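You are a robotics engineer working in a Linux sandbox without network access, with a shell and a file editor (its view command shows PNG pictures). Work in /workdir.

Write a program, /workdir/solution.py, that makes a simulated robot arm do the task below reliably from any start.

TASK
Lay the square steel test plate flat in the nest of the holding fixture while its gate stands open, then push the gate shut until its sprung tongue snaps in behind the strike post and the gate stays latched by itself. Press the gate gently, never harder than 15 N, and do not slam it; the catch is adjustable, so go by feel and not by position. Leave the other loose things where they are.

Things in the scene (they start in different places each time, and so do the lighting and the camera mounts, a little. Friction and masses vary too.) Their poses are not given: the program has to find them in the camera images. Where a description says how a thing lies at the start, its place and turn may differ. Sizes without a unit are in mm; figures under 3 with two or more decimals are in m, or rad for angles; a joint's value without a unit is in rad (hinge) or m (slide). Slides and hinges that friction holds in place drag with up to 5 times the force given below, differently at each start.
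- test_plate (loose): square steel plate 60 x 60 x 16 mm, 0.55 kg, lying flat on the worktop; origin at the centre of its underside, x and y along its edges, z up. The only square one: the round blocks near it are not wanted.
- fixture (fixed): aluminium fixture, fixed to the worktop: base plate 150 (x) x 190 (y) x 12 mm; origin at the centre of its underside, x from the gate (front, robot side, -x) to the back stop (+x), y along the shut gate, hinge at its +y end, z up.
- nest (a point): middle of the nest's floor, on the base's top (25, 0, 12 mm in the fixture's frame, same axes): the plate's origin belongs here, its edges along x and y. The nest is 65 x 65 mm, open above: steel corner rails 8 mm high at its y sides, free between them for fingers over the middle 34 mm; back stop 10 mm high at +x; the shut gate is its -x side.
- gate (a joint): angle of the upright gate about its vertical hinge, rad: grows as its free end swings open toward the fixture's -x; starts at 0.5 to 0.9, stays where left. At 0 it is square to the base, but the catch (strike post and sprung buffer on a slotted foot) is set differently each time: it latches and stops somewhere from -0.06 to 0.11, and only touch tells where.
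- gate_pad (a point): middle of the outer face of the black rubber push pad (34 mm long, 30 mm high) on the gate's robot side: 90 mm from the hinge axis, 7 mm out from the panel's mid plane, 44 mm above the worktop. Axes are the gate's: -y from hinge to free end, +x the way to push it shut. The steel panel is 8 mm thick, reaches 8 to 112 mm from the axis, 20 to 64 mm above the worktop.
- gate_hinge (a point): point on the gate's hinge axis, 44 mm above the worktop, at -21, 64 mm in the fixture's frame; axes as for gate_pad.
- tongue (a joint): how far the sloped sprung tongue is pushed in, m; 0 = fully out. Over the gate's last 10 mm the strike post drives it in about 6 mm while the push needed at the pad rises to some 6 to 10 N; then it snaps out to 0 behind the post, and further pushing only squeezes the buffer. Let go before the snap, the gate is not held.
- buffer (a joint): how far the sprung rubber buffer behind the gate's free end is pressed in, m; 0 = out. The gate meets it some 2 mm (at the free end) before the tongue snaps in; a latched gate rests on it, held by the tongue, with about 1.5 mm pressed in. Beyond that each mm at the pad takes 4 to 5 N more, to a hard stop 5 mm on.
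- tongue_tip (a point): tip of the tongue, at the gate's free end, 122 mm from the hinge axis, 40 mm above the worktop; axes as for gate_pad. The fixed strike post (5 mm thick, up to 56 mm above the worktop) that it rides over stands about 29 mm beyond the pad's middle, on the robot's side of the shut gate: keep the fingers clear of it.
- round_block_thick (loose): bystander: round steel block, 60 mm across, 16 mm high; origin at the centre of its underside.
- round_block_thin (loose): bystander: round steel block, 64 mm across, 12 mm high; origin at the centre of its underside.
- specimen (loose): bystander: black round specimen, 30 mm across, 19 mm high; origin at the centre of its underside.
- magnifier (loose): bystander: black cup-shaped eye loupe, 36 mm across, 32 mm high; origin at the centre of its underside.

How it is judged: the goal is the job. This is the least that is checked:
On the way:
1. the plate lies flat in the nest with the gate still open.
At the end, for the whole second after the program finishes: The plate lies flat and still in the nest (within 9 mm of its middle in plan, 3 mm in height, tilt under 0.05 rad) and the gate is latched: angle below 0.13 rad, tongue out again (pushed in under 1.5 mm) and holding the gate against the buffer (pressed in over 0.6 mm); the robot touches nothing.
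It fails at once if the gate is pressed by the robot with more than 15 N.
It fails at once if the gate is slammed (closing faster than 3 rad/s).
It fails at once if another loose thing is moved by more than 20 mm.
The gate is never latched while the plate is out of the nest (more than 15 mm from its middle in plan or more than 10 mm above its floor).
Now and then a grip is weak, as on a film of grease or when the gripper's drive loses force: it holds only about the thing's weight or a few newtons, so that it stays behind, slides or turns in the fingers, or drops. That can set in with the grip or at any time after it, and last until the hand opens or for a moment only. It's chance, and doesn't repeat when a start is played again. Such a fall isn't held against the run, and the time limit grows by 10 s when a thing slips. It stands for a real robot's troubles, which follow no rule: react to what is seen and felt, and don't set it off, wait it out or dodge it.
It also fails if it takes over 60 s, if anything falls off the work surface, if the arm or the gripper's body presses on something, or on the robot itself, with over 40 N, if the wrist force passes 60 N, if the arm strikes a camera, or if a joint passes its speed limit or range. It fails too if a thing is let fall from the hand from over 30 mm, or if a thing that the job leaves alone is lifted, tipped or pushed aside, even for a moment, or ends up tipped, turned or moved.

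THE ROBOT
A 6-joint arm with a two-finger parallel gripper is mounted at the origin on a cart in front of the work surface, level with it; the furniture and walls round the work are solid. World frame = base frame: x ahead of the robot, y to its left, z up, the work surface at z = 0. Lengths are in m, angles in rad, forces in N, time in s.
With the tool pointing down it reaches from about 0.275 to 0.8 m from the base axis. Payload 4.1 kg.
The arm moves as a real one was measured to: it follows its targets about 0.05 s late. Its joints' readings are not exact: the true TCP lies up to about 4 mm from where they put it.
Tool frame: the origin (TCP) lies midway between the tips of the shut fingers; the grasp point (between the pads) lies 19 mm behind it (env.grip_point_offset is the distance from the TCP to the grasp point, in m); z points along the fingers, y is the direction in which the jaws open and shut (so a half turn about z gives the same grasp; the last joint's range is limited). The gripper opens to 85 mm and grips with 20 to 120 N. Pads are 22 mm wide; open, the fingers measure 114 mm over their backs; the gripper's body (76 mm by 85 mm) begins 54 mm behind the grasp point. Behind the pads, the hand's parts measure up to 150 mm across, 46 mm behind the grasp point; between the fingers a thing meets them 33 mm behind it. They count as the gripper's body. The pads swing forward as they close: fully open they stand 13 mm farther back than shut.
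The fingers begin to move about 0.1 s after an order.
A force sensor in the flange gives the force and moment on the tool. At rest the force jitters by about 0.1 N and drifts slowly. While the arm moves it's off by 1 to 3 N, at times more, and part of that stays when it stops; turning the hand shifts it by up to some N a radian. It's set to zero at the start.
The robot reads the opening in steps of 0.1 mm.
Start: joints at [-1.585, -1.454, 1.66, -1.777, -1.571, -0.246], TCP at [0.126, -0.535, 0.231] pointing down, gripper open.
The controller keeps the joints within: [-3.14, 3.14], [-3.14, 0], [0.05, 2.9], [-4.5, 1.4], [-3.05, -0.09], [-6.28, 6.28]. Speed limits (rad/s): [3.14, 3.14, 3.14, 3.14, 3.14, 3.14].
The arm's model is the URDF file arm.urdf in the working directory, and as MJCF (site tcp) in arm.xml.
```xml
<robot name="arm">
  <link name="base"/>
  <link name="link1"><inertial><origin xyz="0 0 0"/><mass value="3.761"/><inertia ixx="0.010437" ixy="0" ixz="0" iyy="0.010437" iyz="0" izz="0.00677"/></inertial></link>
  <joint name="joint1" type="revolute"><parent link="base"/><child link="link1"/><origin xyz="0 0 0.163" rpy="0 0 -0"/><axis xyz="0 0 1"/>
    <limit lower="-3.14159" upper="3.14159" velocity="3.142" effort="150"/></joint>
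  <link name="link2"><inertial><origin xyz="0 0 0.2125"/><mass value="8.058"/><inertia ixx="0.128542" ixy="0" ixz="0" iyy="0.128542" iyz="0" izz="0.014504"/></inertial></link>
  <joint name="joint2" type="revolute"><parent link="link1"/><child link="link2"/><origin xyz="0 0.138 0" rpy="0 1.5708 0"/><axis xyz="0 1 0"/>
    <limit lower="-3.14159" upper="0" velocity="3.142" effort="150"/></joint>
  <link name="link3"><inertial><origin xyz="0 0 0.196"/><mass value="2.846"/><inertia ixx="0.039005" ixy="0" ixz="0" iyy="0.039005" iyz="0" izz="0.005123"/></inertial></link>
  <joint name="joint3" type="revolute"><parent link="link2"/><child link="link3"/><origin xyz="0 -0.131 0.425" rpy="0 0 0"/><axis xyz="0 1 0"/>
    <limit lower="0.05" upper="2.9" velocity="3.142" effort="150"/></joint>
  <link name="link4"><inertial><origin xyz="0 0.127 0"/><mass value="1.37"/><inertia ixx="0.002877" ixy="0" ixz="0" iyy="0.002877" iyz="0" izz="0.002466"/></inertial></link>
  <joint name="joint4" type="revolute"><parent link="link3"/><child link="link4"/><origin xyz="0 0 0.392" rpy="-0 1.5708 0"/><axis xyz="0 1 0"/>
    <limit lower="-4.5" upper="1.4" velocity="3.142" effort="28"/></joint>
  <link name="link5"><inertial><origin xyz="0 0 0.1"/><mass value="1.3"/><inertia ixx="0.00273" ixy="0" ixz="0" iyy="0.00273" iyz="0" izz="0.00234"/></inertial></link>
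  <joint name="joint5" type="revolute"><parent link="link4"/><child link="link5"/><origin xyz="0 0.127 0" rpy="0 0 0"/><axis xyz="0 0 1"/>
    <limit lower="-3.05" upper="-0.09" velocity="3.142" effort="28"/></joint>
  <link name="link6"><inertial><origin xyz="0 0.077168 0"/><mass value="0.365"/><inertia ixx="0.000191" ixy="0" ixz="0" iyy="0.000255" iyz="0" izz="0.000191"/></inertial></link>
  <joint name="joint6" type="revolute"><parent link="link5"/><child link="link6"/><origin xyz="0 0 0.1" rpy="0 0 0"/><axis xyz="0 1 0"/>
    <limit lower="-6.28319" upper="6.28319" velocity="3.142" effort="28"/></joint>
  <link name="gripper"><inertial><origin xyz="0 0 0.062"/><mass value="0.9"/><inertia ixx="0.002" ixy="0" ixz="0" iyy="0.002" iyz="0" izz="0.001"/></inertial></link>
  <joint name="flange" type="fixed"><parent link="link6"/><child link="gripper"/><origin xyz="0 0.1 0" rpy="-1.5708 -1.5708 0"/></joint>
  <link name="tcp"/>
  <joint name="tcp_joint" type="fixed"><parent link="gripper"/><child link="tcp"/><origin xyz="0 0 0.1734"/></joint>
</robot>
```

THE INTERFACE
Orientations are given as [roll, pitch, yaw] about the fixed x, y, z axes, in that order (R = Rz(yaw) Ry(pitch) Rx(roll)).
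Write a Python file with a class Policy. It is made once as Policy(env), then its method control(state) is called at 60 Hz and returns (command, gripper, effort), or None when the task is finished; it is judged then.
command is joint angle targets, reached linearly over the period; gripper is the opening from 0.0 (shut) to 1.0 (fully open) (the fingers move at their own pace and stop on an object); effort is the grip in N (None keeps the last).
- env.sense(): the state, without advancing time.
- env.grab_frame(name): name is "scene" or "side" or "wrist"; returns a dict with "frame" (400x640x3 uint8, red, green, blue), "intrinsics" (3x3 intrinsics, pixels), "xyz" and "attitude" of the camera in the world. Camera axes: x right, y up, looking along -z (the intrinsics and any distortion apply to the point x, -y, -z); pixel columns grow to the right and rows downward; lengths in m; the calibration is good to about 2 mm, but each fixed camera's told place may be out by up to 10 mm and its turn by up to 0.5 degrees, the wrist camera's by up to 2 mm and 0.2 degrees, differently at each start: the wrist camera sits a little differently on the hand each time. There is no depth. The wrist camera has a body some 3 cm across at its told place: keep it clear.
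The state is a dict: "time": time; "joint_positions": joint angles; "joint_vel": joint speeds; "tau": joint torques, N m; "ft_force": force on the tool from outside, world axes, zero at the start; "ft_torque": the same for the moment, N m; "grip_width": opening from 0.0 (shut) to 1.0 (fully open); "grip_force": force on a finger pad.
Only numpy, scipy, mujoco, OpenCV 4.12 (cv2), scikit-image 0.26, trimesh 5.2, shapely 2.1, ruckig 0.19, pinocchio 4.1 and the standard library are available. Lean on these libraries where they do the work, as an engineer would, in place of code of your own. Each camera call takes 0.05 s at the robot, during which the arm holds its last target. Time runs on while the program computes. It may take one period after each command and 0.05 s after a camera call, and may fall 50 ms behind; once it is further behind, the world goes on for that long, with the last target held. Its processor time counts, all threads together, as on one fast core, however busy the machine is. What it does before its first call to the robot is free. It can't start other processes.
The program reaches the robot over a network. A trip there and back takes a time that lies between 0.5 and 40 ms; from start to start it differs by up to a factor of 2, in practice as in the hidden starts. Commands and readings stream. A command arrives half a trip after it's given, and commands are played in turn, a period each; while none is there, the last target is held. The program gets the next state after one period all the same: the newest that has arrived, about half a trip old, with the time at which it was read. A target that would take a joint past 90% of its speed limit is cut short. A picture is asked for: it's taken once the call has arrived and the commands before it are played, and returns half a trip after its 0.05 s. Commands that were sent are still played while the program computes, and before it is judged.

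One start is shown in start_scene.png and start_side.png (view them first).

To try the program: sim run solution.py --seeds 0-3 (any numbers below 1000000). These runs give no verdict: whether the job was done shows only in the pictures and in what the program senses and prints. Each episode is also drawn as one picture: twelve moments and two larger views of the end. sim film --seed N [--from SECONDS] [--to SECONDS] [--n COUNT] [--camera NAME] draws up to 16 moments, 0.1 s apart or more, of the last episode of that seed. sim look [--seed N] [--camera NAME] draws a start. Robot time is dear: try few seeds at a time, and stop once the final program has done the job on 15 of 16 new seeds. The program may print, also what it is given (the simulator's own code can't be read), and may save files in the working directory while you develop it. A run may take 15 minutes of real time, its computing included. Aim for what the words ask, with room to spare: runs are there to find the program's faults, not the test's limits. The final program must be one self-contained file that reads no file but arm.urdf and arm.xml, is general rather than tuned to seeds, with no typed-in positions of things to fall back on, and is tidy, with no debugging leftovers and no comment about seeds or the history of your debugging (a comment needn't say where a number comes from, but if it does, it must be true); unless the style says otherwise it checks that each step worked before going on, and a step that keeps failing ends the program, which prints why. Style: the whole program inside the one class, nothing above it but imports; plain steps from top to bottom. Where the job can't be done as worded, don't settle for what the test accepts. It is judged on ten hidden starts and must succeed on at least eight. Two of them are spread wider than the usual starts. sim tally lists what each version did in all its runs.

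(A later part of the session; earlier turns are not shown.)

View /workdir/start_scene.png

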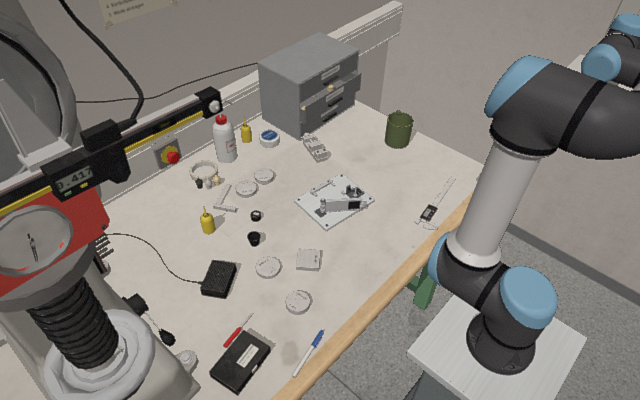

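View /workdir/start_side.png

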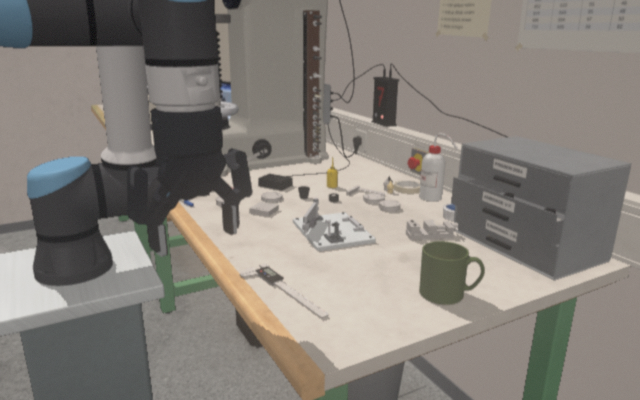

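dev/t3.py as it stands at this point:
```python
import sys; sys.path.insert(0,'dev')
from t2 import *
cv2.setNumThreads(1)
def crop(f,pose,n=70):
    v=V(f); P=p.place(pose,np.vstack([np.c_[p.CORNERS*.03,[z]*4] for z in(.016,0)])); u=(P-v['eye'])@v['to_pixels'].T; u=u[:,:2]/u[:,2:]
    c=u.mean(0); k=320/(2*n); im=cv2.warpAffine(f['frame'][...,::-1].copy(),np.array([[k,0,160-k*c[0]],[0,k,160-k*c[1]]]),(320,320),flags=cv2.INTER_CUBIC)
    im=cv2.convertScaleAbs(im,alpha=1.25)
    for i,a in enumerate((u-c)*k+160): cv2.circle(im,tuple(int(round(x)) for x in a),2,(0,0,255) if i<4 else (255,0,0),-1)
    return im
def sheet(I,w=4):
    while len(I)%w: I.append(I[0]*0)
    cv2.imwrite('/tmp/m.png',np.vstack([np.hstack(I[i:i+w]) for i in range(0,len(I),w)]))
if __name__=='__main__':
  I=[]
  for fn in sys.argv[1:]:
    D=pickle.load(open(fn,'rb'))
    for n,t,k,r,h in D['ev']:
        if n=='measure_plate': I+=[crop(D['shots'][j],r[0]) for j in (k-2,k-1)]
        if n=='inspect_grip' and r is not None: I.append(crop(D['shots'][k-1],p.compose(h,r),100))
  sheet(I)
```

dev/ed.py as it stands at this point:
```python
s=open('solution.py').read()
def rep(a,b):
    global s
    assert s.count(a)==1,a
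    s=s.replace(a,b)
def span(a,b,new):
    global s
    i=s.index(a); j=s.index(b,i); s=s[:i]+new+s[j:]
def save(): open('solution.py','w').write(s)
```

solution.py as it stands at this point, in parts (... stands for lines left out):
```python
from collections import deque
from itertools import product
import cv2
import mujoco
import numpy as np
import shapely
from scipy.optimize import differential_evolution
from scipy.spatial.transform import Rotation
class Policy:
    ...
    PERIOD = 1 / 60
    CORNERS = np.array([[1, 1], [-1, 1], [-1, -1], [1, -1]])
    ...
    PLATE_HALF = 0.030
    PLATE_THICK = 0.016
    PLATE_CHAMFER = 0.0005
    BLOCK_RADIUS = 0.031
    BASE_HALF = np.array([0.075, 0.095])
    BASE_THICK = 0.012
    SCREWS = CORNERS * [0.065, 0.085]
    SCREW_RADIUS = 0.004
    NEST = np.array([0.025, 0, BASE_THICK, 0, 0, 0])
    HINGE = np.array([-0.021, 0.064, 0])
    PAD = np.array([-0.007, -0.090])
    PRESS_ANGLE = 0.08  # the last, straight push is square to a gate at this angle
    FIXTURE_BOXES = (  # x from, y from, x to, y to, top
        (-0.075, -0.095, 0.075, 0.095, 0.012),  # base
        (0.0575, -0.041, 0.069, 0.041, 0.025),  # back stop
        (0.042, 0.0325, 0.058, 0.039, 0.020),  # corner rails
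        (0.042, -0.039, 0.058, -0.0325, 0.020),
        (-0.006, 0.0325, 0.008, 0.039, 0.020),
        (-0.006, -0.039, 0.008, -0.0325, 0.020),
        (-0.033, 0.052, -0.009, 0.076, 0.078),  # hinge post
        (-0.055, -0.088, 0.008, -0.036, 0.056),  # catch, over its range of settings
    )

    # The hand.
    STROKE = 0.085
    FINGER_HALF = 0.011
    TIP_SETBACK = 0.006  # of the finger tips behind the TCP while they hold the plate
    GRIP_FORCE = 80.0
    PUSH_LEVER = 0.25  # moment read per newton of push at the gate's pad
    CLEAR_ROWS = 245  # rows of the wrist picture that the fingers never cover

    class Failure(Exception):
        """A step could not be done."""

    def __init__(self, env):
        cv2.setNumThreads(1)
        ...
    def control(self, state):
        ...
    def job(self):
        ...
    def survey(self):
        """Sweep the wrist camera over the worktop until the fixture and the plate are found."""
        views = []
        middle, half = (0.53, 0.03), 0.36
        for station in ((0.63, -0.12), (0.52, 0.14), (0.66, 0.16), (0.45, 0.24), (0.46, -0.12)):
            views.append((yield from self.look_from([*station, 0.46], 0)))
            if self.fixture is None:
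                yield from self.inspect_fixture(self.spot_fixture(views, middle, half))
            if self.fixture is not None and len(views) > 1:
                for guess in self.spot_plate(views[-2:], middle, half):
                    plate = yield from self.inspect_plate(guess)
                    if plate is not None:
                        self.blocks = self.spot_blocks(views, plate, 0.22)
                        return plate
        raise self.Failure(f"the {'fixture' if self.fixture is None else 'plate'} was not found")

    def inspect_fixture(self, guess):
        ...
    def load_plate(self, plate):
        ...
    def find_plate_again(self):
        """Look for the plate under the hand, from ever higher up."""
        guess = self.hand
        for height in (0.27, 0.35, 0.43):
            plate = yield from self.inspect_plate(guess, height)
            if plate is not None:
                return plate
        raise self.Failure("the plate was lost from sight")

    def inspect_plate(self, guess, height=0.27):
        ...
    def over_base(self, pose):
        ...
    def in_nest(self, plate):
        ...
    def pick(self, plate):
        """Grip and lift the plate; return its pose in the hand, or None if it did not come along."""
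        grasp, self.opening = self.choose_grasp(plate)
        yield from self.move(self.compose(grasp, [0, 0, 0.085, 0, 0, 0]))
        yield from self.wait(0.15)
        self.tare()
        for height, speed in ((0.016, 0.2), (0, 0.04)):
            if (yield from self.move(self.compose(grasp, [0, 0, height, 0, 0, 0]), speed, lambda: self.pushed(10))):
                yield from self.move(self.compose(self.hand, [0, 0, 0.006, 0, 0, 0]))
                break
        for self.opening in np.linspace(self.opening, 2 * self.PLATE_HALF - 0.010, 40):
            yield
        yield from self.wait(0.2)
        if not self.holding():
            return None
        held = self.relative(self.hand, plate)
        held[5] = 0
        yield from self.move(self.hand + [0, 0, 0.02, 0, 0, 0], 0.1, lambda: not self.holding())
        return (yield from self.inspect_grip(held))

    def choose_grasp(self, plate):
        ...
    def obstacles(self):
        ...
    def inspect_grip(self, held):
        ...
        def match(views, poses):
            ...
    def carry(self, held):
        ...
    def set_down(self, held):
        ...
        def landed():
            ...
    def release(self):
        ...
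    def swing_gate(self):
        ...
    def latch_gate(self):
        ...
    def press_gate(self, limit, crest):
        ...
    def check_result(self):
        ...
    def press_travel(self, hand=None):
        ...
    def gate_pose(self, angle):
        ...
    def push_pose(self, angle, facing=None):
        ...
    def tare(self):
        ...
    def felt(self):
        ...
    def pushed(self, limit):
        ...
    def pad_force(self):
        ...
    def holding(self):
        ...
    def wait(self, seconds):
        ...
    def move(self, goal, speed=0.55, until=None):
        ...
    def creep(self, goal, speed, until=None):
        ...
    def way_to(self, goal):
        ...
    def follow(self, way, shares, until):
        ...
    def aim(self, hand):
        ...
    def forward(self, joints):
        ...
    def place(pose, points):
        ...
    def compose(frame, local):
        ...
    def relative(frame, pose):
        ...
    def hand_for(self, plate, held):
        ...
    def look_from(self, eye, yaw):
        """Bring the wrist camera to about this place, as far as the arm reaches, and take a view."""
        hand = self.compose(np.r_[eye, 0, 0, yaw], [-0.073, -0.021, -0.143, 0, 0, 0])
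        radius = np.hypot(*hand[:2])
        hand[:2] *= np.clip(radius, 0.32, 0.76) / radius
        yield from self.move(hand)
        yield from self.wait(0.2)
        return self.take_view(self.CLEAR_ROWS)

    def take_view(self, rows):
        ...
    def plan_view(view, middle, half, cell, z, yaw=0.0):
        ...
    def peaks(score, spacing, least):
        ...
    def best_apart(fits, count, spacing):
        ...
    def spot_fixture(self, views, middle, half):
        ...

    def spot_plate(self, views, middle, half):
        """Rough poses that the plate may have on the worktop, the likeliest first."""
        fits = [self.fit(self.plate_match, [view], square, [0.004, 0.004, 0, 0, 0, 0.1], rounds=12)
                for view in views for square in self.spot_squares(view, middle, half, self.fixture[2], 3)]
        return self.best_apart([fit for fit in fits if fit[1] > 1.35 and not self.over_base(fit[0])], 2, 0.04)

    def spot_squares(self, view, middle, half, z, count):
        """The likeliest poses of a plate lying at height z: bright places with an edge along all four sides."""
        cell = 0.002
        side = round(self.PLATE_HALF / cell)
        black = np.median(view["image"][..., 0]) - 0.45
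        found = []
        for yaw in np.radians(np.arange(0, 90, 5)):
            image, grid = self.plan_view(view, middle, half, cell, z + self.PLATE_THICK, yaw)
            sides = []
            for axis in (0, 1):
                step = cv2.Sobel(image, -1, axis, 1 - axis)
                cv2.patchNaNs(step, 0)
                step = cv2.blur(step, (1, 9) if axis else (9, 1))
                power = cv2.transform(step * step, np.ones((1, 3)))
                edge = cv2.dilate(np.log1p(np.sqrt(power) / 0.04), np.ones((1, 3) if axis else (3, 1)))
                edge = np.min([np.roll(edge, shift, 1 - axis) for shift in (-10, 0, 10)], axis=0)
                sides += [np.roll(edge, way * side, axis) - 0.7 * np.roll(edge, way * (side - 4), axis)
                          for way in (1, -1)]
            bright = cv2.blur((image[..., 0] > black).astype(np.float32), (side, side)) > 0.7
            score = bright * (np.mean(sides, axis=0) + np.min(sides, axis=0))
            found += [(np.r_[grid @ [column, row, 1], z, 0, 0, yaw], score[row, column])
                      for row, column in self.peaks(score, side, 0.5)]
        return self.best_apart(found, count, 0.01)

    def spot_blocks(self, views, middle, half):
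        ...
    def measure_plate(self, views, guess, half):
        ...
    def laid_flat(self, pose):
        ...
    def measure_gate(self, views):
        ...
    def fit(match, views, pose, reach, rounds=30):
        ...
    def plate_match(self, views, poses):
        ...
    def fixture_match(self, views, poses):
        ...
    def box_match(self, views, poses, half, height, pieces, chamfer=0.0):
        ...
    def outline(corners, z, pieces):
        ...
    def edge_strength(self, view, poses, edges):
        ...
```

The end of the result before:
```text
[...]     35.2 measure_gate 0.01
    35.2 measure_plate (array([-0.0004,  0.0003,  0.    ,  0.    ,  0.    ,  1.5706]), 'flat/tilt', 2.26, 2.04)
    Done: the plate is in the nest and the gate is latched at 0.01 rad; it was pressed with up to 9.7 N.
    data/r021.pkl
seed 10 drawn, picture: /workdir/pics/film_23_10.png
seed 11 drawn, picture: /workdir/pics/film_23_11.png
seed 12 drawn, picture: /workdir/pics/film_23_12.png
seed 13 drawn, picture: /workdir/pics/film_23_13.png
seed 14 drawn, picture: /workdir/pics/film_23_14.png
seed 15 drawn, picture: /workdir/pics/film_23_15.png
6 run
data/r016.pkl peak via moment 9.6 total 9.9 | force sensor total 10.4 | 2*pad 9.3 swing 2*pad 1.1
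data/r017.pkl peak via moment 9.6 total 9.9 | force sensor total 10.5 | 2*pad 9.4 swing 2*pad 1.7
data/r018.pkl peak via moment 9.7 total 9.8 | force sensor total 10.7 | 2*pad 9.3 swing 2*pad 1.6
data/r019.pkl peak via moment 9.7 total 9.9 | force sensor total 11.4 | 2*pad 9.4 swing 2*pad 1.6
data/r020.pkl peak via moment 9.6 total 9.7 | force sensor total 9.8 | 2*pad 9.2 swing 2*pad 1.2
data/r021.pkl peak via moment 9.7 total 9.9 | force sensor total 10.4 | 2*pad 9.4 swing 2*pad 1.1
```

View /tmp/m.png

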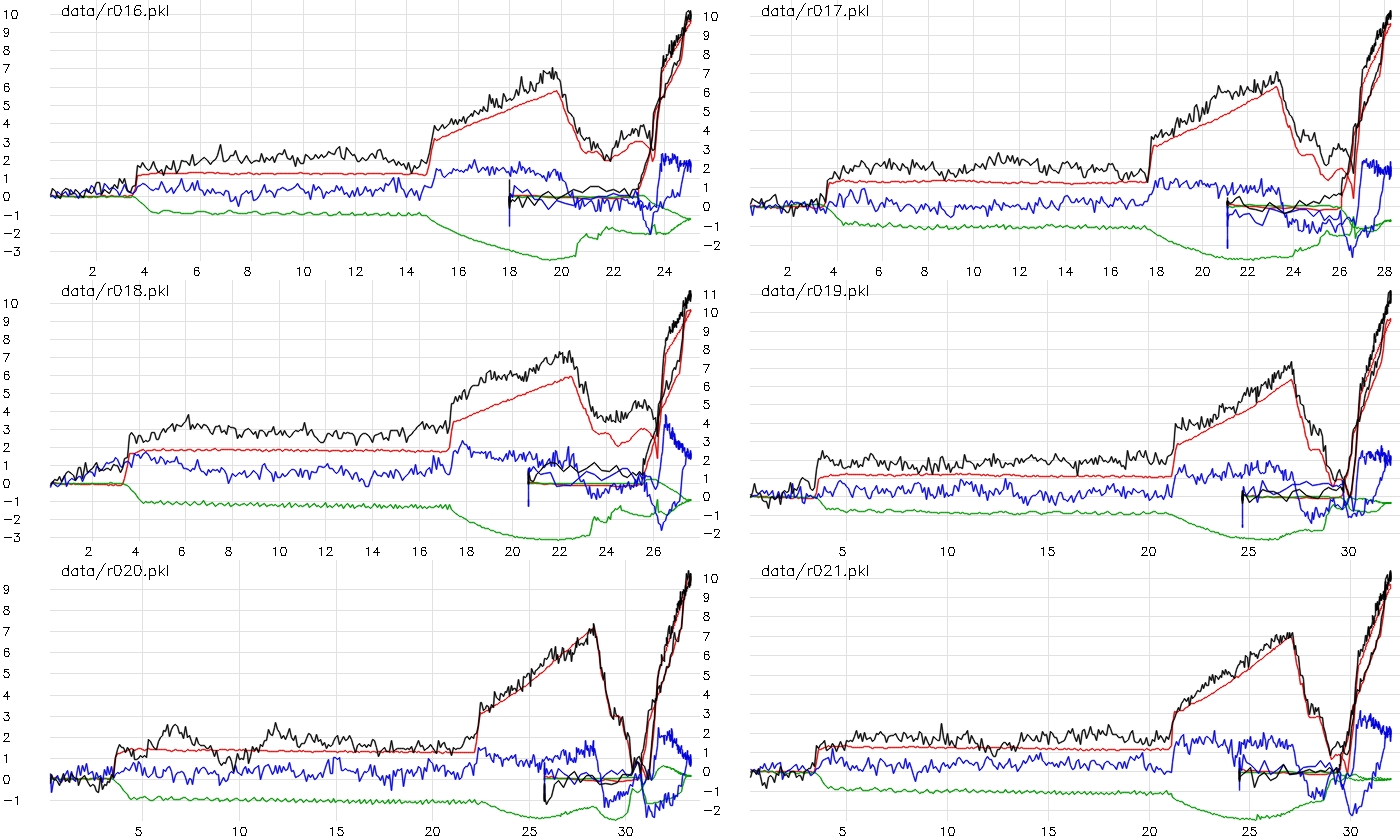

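```bash
cd /workdir; cat > dev/t5.py <<'E'
import sys; sys.path.insert(0,'dev')
from t3 import *
from multiprocessing import Pool
def px(v,P): u=(P-v['eye'])@v['to_pixels'].T; return u[...,:2]/u[...,2:]
def job(k):
    D=pickle.load(open('data/r%03d.pkl'%k,'rb')); p.fixture=D['fixture']; L=D['log']
    e=[e for e in D['ev'] if e[0]=='measure_plate'][0]; pl=e[3][0]; B=[e for e in D['ev'] if e[0]=='spot_blocks'][0][3]
    out='%d fz max %.0f at %.1f z=%.3f\n'%(k,L[:,9].max(),L[L[:,9].argmax(),0],L[L[:,9].argmax(),3])
    v=V(D['shots'][2]); im=D['shots'][2]['frame'][:300,:,::-1].copy()
    out+='  true %.2f cand '%p.fit(p.plate_match,[v],pl,[.004,.004,0,0,0,.1])[1]
    for q in p.spot_squares(v,(.53,.03),.36,p.fixture[2],5):
        r,s=p.fit(p.plate_match,[v],q,[.004,.004,0,0,0,.1],rounds=12); out+=' %.2f(%.0fmm)'%(s,1000*np.hypot(*(r-pl)[:2]))
        cv2.polylines(im,[px(v,p.place(q,np.c_[p.CORNERS*.03,[.016]*4])).astype(np.int32)],True,(0,0,255)) if 0 else 0
    W=[V(D['shots'][j]) for j in (e[2]-2,e[2]-1)]
    for b in B:
        cv2.circle(im,px(v,np.r_[b,.014]).astype(int),3,(255,0,0),-1)
        Wv=[w for w in W if 45<px(w,np.r_[b,.014])[1]<200 and 45<px(w,np.r_[b,.014])[0]<595]
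        if Wv: out+=' | block(%d views) %.2f'%(len(Wv),p.measure_plate(Wv,np.r_[b,0,0,0,0],.06)[1])
    return out,im
R=Pool(4).map(job,[19,21,20,18,3,13,16,17,12,14,15])
for o,_ in R: print(o)
sheet([r[1] for r in R[:6]],2)
E
OMP_NUM_THREADS=1 python dev/t5.py
```

View /tmp/m.png

```text
19 fz max 13 at 11.3 z=-0.004
  true 1.56 cand  1.34(409mm) 1.18(419mm) 1.56(2mm) 1.04(518mm) 1.01(134mm) | block(2 views) 0.95
21 fz max 21 at 10.8 z=-0.002
  true 1.43 cand  1.34(209mm) 1.42(1mm) 0.83(216mm) 0.95(214mm) 0.68(221mm) | block(1 views) 0.83
20 fz max 21 at 11.2 z=-0.003
  true 1.60 cand  1.60(1mm) 1.28(401mm) 1.00(51mm) 1.19(386mm) 1.33(389mm) | block(2 views) 0.97
18 fz max 12 at 11.0 z=-0.005
  true 1.81 cand  1.81(1mm) 1.53(221mm) 1.03(120mm) 1.10(369mm) 1.21(333mm) | block(1 views) 1.04
3 fz max 55 at 9.7 z=-0.002
  true 1.86 cand  1.85(1mm) 1.51(130mm) 0.71(124mm) 1.34(134mm) 1.33(256mm) | block(1 views) 1.10
13 fz max 14 at 10.1 z=-0.004
  true 1.64 cand  1.63(2mm) 1.35(320mm) 0.85(327mm) 0.83(328mm) 1.00(393mm) | block(1 views) 1.04
16 fz max 14 at 10.9 z=-0.003
  true 1.85 cand  1.85(1mm) 1.52(110mm) 1.09(169mm) 0.81(110mm) 0.80(288mm) | block(2 views) 0.99 | block(1 views) 1.03
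17 fz max 12 at 11.6 z=-0.002
  true 1.91 cand  1.90(1mm) 1.08(154mm) 1.03(163mm) 1.41(139mm) 1.11(276mm)
12 fz max 13 at 10.2 z=0.001
  true 1.78 cand  1.75(2mm) 1.47(271mm) 0.94(275mm) 1.31(279mm) 0.95(344mm) | block(1 views) 1.01
14 fz max 13 at 10.4 z=-0.004
  true 1.84 cand  1.82(2mm) 1.05(190mm) 1.04(176mm) 1.14(298mm) 1.07(99mm) | block(1 views) 1.09
15 fz max 14 at 9.9 z=-0.003
  true 1.78 cand  1.75(3mm) 1.30(176mm) 0.95(247mm) 1.14(133mm) 0.89(131mm) | block(1 views) 1.10
```

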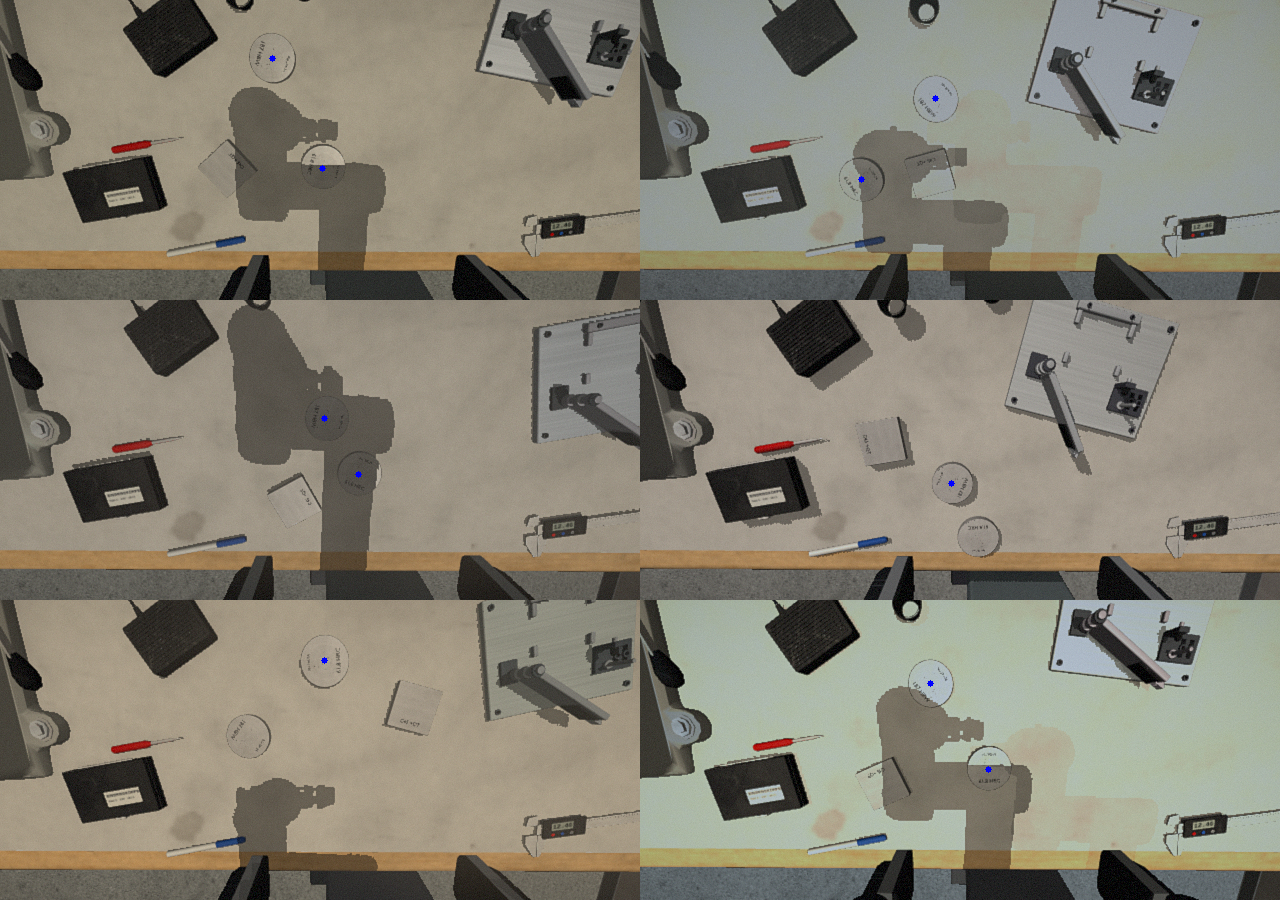

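```bash
cd /workdir; PYTHONPATH=dev python - <<'E'
from ed import *
span("                for view in views for square in self.spot_squares(view, middle","    def spot_squares",'''                for view in views for square in self.spot_squares(view, middle, half, self.fixture[2], 6)
                if not self.over_base(square)]
        return self.best_apart([fit for fit in fits if fit[1] > 1.2], 2, 0.04)

''')
rep('''                    if plate is not None:
                        self.blocks''','''                    if plate is not None and not self.over_base(plate):
                        self.blocks''')
rep("(0.66, 0.16), (0.45, 0.24),","(0.43, 0.22), (0.66, 0.16),")
rep("np.clip(radius, 0.32, 0.76)","np.clip(radius, 0.305, 0.76)")
rep("[-0.073, -0.021, -0.143, 0, 0, 0])","[*-self.CAMERA, 0, 0, 0])")
rep("    CLEAR_ROWS =","    CAMERA = np.array([0.073, 0.021, 0.143])\n    CLEAR_ROWS =")
rep('''        for self.opening in np.linspace(self.opening, 2 * self.PLATE_HALF - 0.010, 40):
            yield''','''        for opening in np.linspace(self.opening, 2 * self.PLATE_HALF - 0.010, 40):  # close softly
            self.opening = opening
            yield''')
save()
E
awk 'length>120' solution.py; sed -n 1,345p solution.py
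```

```bash
cd /workdir; sleep 2; sim run solution.py --seeds 100-107
```

```text
from collections import deque
from itertools import product

import cv2
import mujoco
import numpy as np
import shapely
from scipy.optimize import differential_evolution
from scipy.spatial.transform import Rotation


class Policy:
    """Lays the square plate in the fixture's nest, then latches the gate by feel.

    The job is a generator, `job`, that yields once per control period. A pose is
    (x, y, z, roll, pitch, yaw). The hand's pose is that of the TCP with z pointing
    up the arm, x toward the wrist camera and y along the jaws' travel.
    """

    PERIOD = 1 / 60
    CORNERS = np.array([[1, 1], [-1, 1], [-1, -1], [1, -1]])

    # The parts, each in its own frame.
    PLATE_HALF = 0.030
    PLATE_THICK = 0.016
    PLATE_CHAMFER = 0.0005
    BLOCK_RADIUS = 0.031
    BASE_HALF = np.array([0.075, 0.095])
    BASE_THICK = 0.012
    SCREWS = CORNERS * [0.065, 0.085]
    SCREW_RADIUS = 0.004
    NEST = np.array([0.025, 0, BASE_THICK, 0, 0, 0])
    HINGE = np.array([-0.021, 0.064, 0])
    PAD = np.array([-0.007, -0.090])
    PRESS_ANGLE = 0.08  # the last, straight push is square to a gate at this angle
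    FIXTURE_BOXES = (  # x from, y from, x to, y to, top
        (-0.075, -0.095, 0.075, 0.095, 0.012),  # base
        (0.0575, -0.041, 0.069, 0.041, 0.025),  # back stop
        (0.042, 0.0325, 0.058, 0.039, 0.020),  # corner rails
        (0.042, -0.039, 0.058, -0.0325, 0.020),
        (-0.006, 0.0325, 0.008, 0.039, 0.020),
        (-0.006, -0.039, 0.008, -0.0325, 0.020),
        (-0.033, 0.052, -0.009, 0.076, 0.078),  # hinge post
        (-0.055, -0.088, 0.008, -0.036, 0.056),  # catch, over its range of settings
    )

    # The hand.
    STROKE = 0.085
    FINGER_HALF = 0.011
    TIP_SETBACK = 0.006  # of the finger tips behind the TCP while they hold the plate
    GRIP_FORCE = 80.0
    PUSH_LEVER = 0.25  # moment read per newton of push at the gate's pad
    CAMERA = np.array([0.073, 0.021, 0.143])
    CLEAR_ROWS = 245  # rows of the wrist picture that the fingers never cover

    class Failure(Exception):
        """A step could not be done."""

    def __init__(self, env):
        cv2.setNumThreads(1)
        self.env = env
        self.model = mujoco.MjModel.from_xml_path("arm.xml")
        self.data = mujoco.MjData(self.model)
        self.state = env.sense()
        self.readings = deque(maxlen=8)
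        self.zero = np.zeros(6)
        self.joints = np.array(self.state["joint_positions"])
        position, turn = self.forward(self.joints)
        self.hand = np.r_[position, turn.as_euler("xyz")]
        self.opening = self.STROKE
        self.fixture = None
        self.gate_angle = None
        self.blocks = []
        self.hardest_press = 0.0
        self.steps = self.job()

    def control(self, state):
        self.state = state
        self.readings.append(np.r_[state["ft_force"], state["ft_torque"]])
        try:
            next(self.steps)
        except StopIteration:
            return None
        except self.Failure as reason:
            print(f"Stopped: {reason}")
            return None
        return self.joints.copy(), self.opening / self.STROKE, self.GRIP_FORCE

    # ------------------------------------------------------------------ the job

    def job(self):
        plate = yield from self.survey()
        yield from self.load_plate(plate)
        yield from self.swing_gate()
        yield from self.latch_gate()
        yield from self.check_result()

    def survey(self):
        """Sweep the wrist camera over the worktop until the fixture and the plate are found."""
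        views = []
        middle, half = (0.53, 0.03), 0.36
        for station in ((0.63, -0.12), (0.52, 0.14), (0.43, 0.22), (0.66, 0.16), (0.46, -0.12)):
            views.append((yield from self.look_from([*station, 0.46], 0)))
            if self.fixture is None:
                yield from self.inspect_fixture(self.spot_fixture(views, middle, half))
            if self.fixture is not None and len(views) > 1:
                for guess in self.spot_plate(views[-2:], middle, half):
                    plate = yield from self.inspect_plate(guess)
                    if plate is not None and not self.over_base(plate):
                        self.blocks = self.spot_blocks(views, plate, 0.22)
                        return plate
        raise self.Failure(f"the {'fixture' if self.fixture is None else 'plate'} was not found")

    def inspect_fixture(self, guess):
        """Measure the fixture and its gate from close up, if the guess proves to be the fixture."""
        if guess is None:
            return
        view = yield from self.look_from(self.place(guess, [0.025, 0, 0.32]), guess[5])
        pose, score = self.fit(self.fixture_match, [view], guess, [0.006, 0.006, 0.008, 0, 0, 0.06])
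        if score > 1.2:
            self.fixture = pose
            self.measure_gate([view])
            if self.gate_angle is None:
                raise self.Failure("the gate was not found")

    def load_plate(self, plate):
        """Move the plate to the nest, again from wherever it lies if it slips on the way."""
        for _ in range(4):
            if self.gate_angle < 0.25:
                raise self.Failure("the gate does not stand open")
            held = yield from self.pick(plate)
            seated = held is not None and (yield from self.carry(held)) and (yield from self.set_down(held))
            yield from self.release()
            plate = yield from self.find_plate_again()
            if seated and self.in_nest(plate):
                return
            print("The plate was not seated in the nest: picking it up again.")
        raise self.Failure("the plate could not be laid in the nest")

    def find_plate_again(self):
        """Look for the plate under the hand, from ever higher up."""
        guess = self.hand
        for height in (0.27, 0.35, 0.43):
            plate = yield from self.inspect_plate(guess, height)
            if plate is not None:
                return plate
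        raise self.Failure("the plate was lost from sight")

    def inspect_plate(self, guess, height=0.27):
        """The pose of the plate near the guess, from two views at this height, or None."""
        below = np.r_[guess[:2], 0, 0, 0, self.fixture[5]]
        views = []
        for eye in self.place(below, [[0.055, -0.06, height], [-0.01, 0.06, height]]):
            views.append((yield from self.look_from(eye, below[5])))
        self.measure_gate(views)
        pose, score = self.measure_plate(views, guess, 0.4 * height)
        return pose if score > 1.4 else None

    def over_base(self, pose):
        return np.all(np.abs(self.relative(self.fixture, pose)[:2]) < self.BASE_HALF)

    def in_nest(self, plate):
        """Whether the plate lies on the nest's floor; one edge on a rail would tilt it by 0.13 rad."""
        offset = self.relative(self.compose(self.fixture, self.NEST), plate)
        return np.abs(offset[:3]).max() < 0.005 and np.hypot(*offset[3:5]) < 0.09

    def pick(self, plate):
        """Grip and lift the plate; return its pose in the hand, or None if it did not come along."""
        grasp, self.opening = self.choose_grasp(plate)
        yield from self.move(self.compose(grasp, [0, 0, 0.085, 0, 0, 0]))
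        yield from self.wait(0.15)
        self.tare()
        for height, speed in ((0.016, 0.2), (0, 0.04)):
            if (yield from self.move(self.compose(grasp, [0, 0, height, 0, 0, 0]), speed, lambda: self.pushed(10))):
                yield from self.move(self.compose(self.hand, [0, 0, 0.006, 0, 0, 0]))
                break
        for opening in np.linspace(self.opening, 2 * self.PLATE_HALF - 0.010, 40):  # close softly
            self.opening = opening
            yield
        yield from self.wait(0.2)
        if not self.holding():
            return None
        held = self.relative(self.hand, plate)
        held[5] = 0
        yield from self.move(self.hand + [0, 0, 0.02, 0, 0, 0], 0.1, lambda: not self.holding())
        return (yield from self.inspect_grip(held))

    def choose_grasp(self, plate):
        """The hand pose and opening that grip the plate best while keeping clear of all else."""
        obstacles = self.obstacles()
        nearest = self.fixture[5] - plate[5]
        options = []
        for quarter, shift, depth, opening in product(
                (np.floor, np.ceil), (0, -0.005, 0.005, -0.012, 0.012), (0.012, 0.007), (0.076, 0.069)):
            turn = quarter(nearest / (np.pi / 2)) * np.pi / 2
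            grasp = self.compose(self.compose(plate, [0, 0, 0, 0, 0, turn]),
                                 [shift, 0, self.PLATE_THICK - depth - self.TIP_SETBACK, 0, 0, 0])
            sections = ((self.FINGER_HALF, opening / 2, self.TIP_SETBACK),
                        (self.FINGER_HALF, opening / 2 + 0.010, self.TIP_SETBACK),
                        (0.014, opening / 2 + 0.020, 0.040), (0.020, 0.075, 0.062), (0.038, 0.043, 0.072))
            points = self.place(grasp, np.vstack([np.c_[self.CORNERS * s[:2], [s[2]] * 4] for s in sections]))
            plan = shapely.points(points[:, :2])
            room = min(np.maximum(shapely.distance(plan, shape), points[:, 2] - top).min() for shape, top in obstacles)
            merit = (10 * min(room, 0.003) + 2 * min(room, 0.01) + depth + 0.3 * opening
                     - 0.5 * abs(shift) - 0.002 * abs(turn - nearest))
            options.append((merit, grasp, opening))
        return max(options, key=lambda option: option[0])[1:]

    def obstacles(self):
        """Outlines in plan and top heights of the fixture's parts, the gate and the round blocks."""
        boxes = [(self.fixture, box) for box in self.FIXTURE_BOXES]
        boxes.append((self.gate_pose(self.gate_angle), (-0.007, -0.122, 0.014, 0, 0.064)))
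        found = [(shapely.Point(block).buffer(self.BLOCK_RADIUS), self.PLATE_THICK) for block in self.blocks]
        for pose, (x0, y0, x1, y1, top) in boxes:
            corners = self.place(pose, [[x0, y0, 0], [x1, y0, 0], [x1, y1, 0], [x0, y1, 0]])
            found.append((shapely.Polygon(corners[:, :2]), top))
        return [(shape, top + self.fixture[2]) for shape, top in found]

    def inspect_grip(self, held):
        """The plate's pose in the hand as the camera sees it, or None if the hand is empty.

        The nest is measured by the same camera, so the error of its mount cancels out.
        """
        yield from self.wait(0.15)
        if not self.holding():
            return None
        views = [self.take_view(rows=None)]

        def match(views, poses):
            return self.plate_match(views, self.compose(self.hand, poses))

        guess = np.r_[held[:2], held[2] - 0.004, 0, 0, 0]
        level, _ = self.fit(match, views, guess, [0.005, 0.005, 0.009, 0, 0, 0])
        _, level_score = self.fit(match, views, level, [0.002, 0.001, 0.003, 0.05, 0.07, 0], rounds=20)
        tilted, score = max((self.fit(match, views, level, reach) for reach in (
            [0.003, 0.003, 0.005, 0.3, 0.08, 0], [0.007, 0.003, 0.007, 0, 0.45, 0])), key=lambda fit: fit[1])
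        return tilted if score > 1.08 * level_score else level

    def carry(self, held):
        """Bring the plate over the nest, low past the hinge post if there is room; tell if it is still held."""
        over_nest = self.compose(self.fixture, self.NEST + [0.001, 0, 0.026, 0, 0, 0])
        start = self.compose(self.hand, held)
        beside = self.compose(self.fixture, [0.036, 0.135, 0.045, 0, 0, 0])
        way = shapely.LineString([start[:2], beside[:2]])
        if all(way.distance(shape) > 0.055 for shape, top in self.obstacles() if top > 0.035):
            route = [np.r_[start[:2], beside[2], start[3:]], beside, over_nest]
        elif np.linalg.norm(start[:2] - over_nest[:2]) < 0.012:
            route = [over_nest]
        else:
            route = [np.r_[start[:2], 0.095, start[3:]], np.r_[over_nest[:2], 0.095, over_nest[3:]], over_nest]
        for pose in route:
            if (yield from self.move(self.hand_for(pose, held), 0.3, lambda: not self.holding())):
                return False
        return True

    def set_down(self, held):
        """Lower the plate until it lands, aiming again if that is on a rail; tell if it reached the floor."""
        nest = self.compose(self.fixture, self.NEST)

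        def landed():
            return self.felt()[2] > 4 or not self.holding()

        for dx, dy in ((0, 0), (-0.0015, 0.0015), (-0.0015, -0.0015)):
            held = yield from self.inspect_grip(held)
            if held is None:
                return False
            above, near, below = (self.hand_for(self.compose(nest, [dx, dy, dz, 0, 0, 0]), held)
                                  for dz in (0.014, 0.003, -0.005))
            yield from self.move(above, 0.1)
            yield from self.wait(0.2)
            self.tare()
            if not (yield from self.creep(near, 0.015, landed)):
                yield from self.creep(below, 0.006, landed)
            if not self.holding() or self.compose(self.hand, held)[2] - nest[2] < 0.004:
                return self.holding()
            yield from self.move(above + [0, 0, 0.008, 0, 0, 0], 0.1)
        yield from self.creep(below, 0.01, landed)
        return False

    def release(self):
        """Open just clear of the plate, rise above the fixture and open fully."""
        self.opening = 2 * self.PLATE_HALF + 0.010
        yield from self.wait(0.4)
        yield from self.move(np.r_[self.hand[:2], max(self.hand[2], 0.1), self.hand[3:]])
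        self.opening = self.STROKE

    def swing_gate(self):
        """Swing the gate with the shut fingers to just short of the catch, and back off it."""
        self.opening = 0.0
        first, last = self.gate_angle + 0.16, min(self.gate_angle, 0.30)
        yield from self.move(self.push_pose(first) + [0, 0, 0.06, 0, 0, 0])
        yield from self.wait(0.2)
        self.tare()
        if (yield from self.move(self.push_pose(first), 0.1, lambda: self.pushed(8))):
            raise self.Failure("the fingers met something on the way down to the gate")
        for angle in np.linspace(first, last, 16)[1:]:
            if (yield from self.creep(self.push_pose(angle), 0.025, lambda: self.pad_force()[0] < -10)):
                raise self.Failure("the gate does not swing freely")
        yield from self.move(self.push_pose(last + 0.05, self.PRESS_ANGLE), 0.05)
        yield from self.wait(0.4)
        self.tare()

    def latch_gate(self):
        """Press the gate home, let it go and make sure that the tongue holds it."""
        crest = None
        for limit in (11.5, 13.0):
            crest = yield from self.press_gate(limit, crest)
            yield from self.creep(self.compose(self.hand, [-0.02, 0, 0, 0, 0, 0]), 0.004,
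                                  lambda: self.pad_force()[0] > -0.5)
            latched = crest is not None and self.press_travel() > crest + 0.001
            yield from self.move(self.compose(self.hand, [-0.005, 0, 0, 0, 0, 0]), 0.02)
            if latched:
                return
        yield from self.move(self.hand + [0, 0, 0.07, 0, 0, 0])
        raise self.Failure("the tongue was not felt to snap in within the force allowed")

    def press_gate(self, limit, crest):
        """Press until the tongue has gone over the post and the buffer pushes back, or to the force limit.

        Returns the travel at which the force crested as the tongue went over, or None.
        """
        end = self.press_travel(self.push_pose(-0.15, self.PRESS_ANGLE))
        peak, peak_at, trough = 0.0, 0.0, limit
        while self.press_travel() < end:
            force = self.pad_force()
            press = -force[0]
            self.hardest_press = max(self.hardest_press, np.linalg.norm(force))
            if crest is not None and self.press_travel() > crest + 0.008:  # too far back to have been the tongue
                crest, peak, trough = None, 0.0, limit
            if crest is None and press > peak:
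                peak, peak_at = press, self.press_travel()
            if peak > 3.5 and press < peak - 1.2:
                crest, trough = peak_at, min(trough, press)
            spare = min(max(trough + 6.5, 9.5) - press, limit - press, limit + 0.7 - np.linalg.norm(force))
            if spare <= 0:
                break
            # Slow down as the force builds, and give way sideways so that friction adds little to it.
            speed = np.r_[np.clip(0.0006 * spare, 0.001, 0.006), np.clip(0.00015 * force[1:], -0.0005, 0.0005)]
            self.aim(self.compose(self.hand, np.r_[speed * self.PERIOD, 0, 0, 0]))
            yield
        yield from self.wait(0.2)
        return crest

    def check_result(self):
        """Leave the gate and see that it has stayed shut with the plate behind it."""
```

```text
seed 100: ran (44.73 s, 3.02 s of it while the program computed)
  peaks (forces smoothed over 0.04 s; joint_speed as a share of its limit): {'wrist_N': 19.11, 'joint_speed': 0.47}
  printed:
    The plate was not seated in the nest: picking it up again.
    Done: the plate is in the nest and the gate is latched at -0.05 rad; it was pressed with up to 9.7 N.
seed 101: ran (37.96 s, 2.58 s of it while the program computed)
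  peaks (forces smoothed over 0.04 s; joint_speed as a share of its limit): {'wrist_N': 16.4, 'joint_speed': 0.49}
  printed:
    Done: the plate is in the nest and the gate is latched at 0.05 rad; it was pressed with up to 9.7 N.
seed 102: ran (39.73 s, 2.58 s of it while the program computed)
  peaks (forces smoothed over 0.04 s; joint_speed as a share of its limit): {'wrist_N': 14.57, 'joint_speed': 0.54}
  printed:
    Done: the plate is in the nest and the gate is latched at -0.01 rad; it was pressed with up to 9.7 N.
seed 103: ran (38.37 s, 2.35 s of it while the program computed)
  peaks (forces smoothed over 0.04 s; joint_speed as a share of its limit): {'wrist_N': 19.68, 'joint_speed': 0.46}
  printed:
    Done: the plate is in the nest and the gate is latched at -0.03 rad; it was pressed with up to 9.6 N.
seed 104: ran (37.02 s, 2.46 s of it while the program computed)
  peaks (forces smoothed over 0.04 s; joint_speed as a share of its limit): {'wrist_N': 17.46, 'joint_speed': 0.46}
  printed:
    Done: the plate is in the nest and the gate is latched at 0.04 rad; it was pressed with up to 9.7 N.
seed 105: ran (43.22 s, 2.92 s of it while the program computed)
  peaks (forces smoothed over 0.04 s; joint_speed as a share of its limit): {'wrist_N': 18.31, 'joint_speed': 0.5}
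  printed:
    The plate was not seated in the nest: picking it up again.
    Done: the plate is in the nest and the gate is latched at 0.04 rad; it was pressed with up to 9.6 N.
seed 106: ran (37.53 s, 2.46 s of it while the program computed)
  peaks (forces smoothed over 0.04 s; joint_speed as a share of its limit): {'wrist_N': 16.92, 'joint_speed': 0.51}
  printed:
    Done: the plate is in the nest and the gate is latched at -0.05 rad; it was pressed with up to 9.7 N.
seed 107: ran (36.52 s, 2.49 s of it while the program computed)
  peaks (forces smoothed over 0.04 s; joint_speed as a share of its limit): {'wrist_N': 16.54, 'joint_speed': 0.43}
  printed:
    Done: the plate is in the nest and the gate is latched at 0.02 rad; it was pressed with up to 9.7 N.
seed 100 drawn, picture: /workdir/pics/film_31_100.png
seed 101 drawn, picture: /workdir/pics/film_31_101.png
seed 102 drawn, picture: /workdir/pics/film_31_102.png
seed 103 drawn, picture: /workdir/pics/film_31_103.png
seed 104 drawn, picture: /workdir/pics/film_31_104.png
seed 105 drawn, picture: /workdir/pics/film_31_105.png
seed 106 drawn, picture: /workdir/pics/film_31_106.png
seed 107 drawn, picture: /workdir/pics/film_31_107.png
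8 run
```

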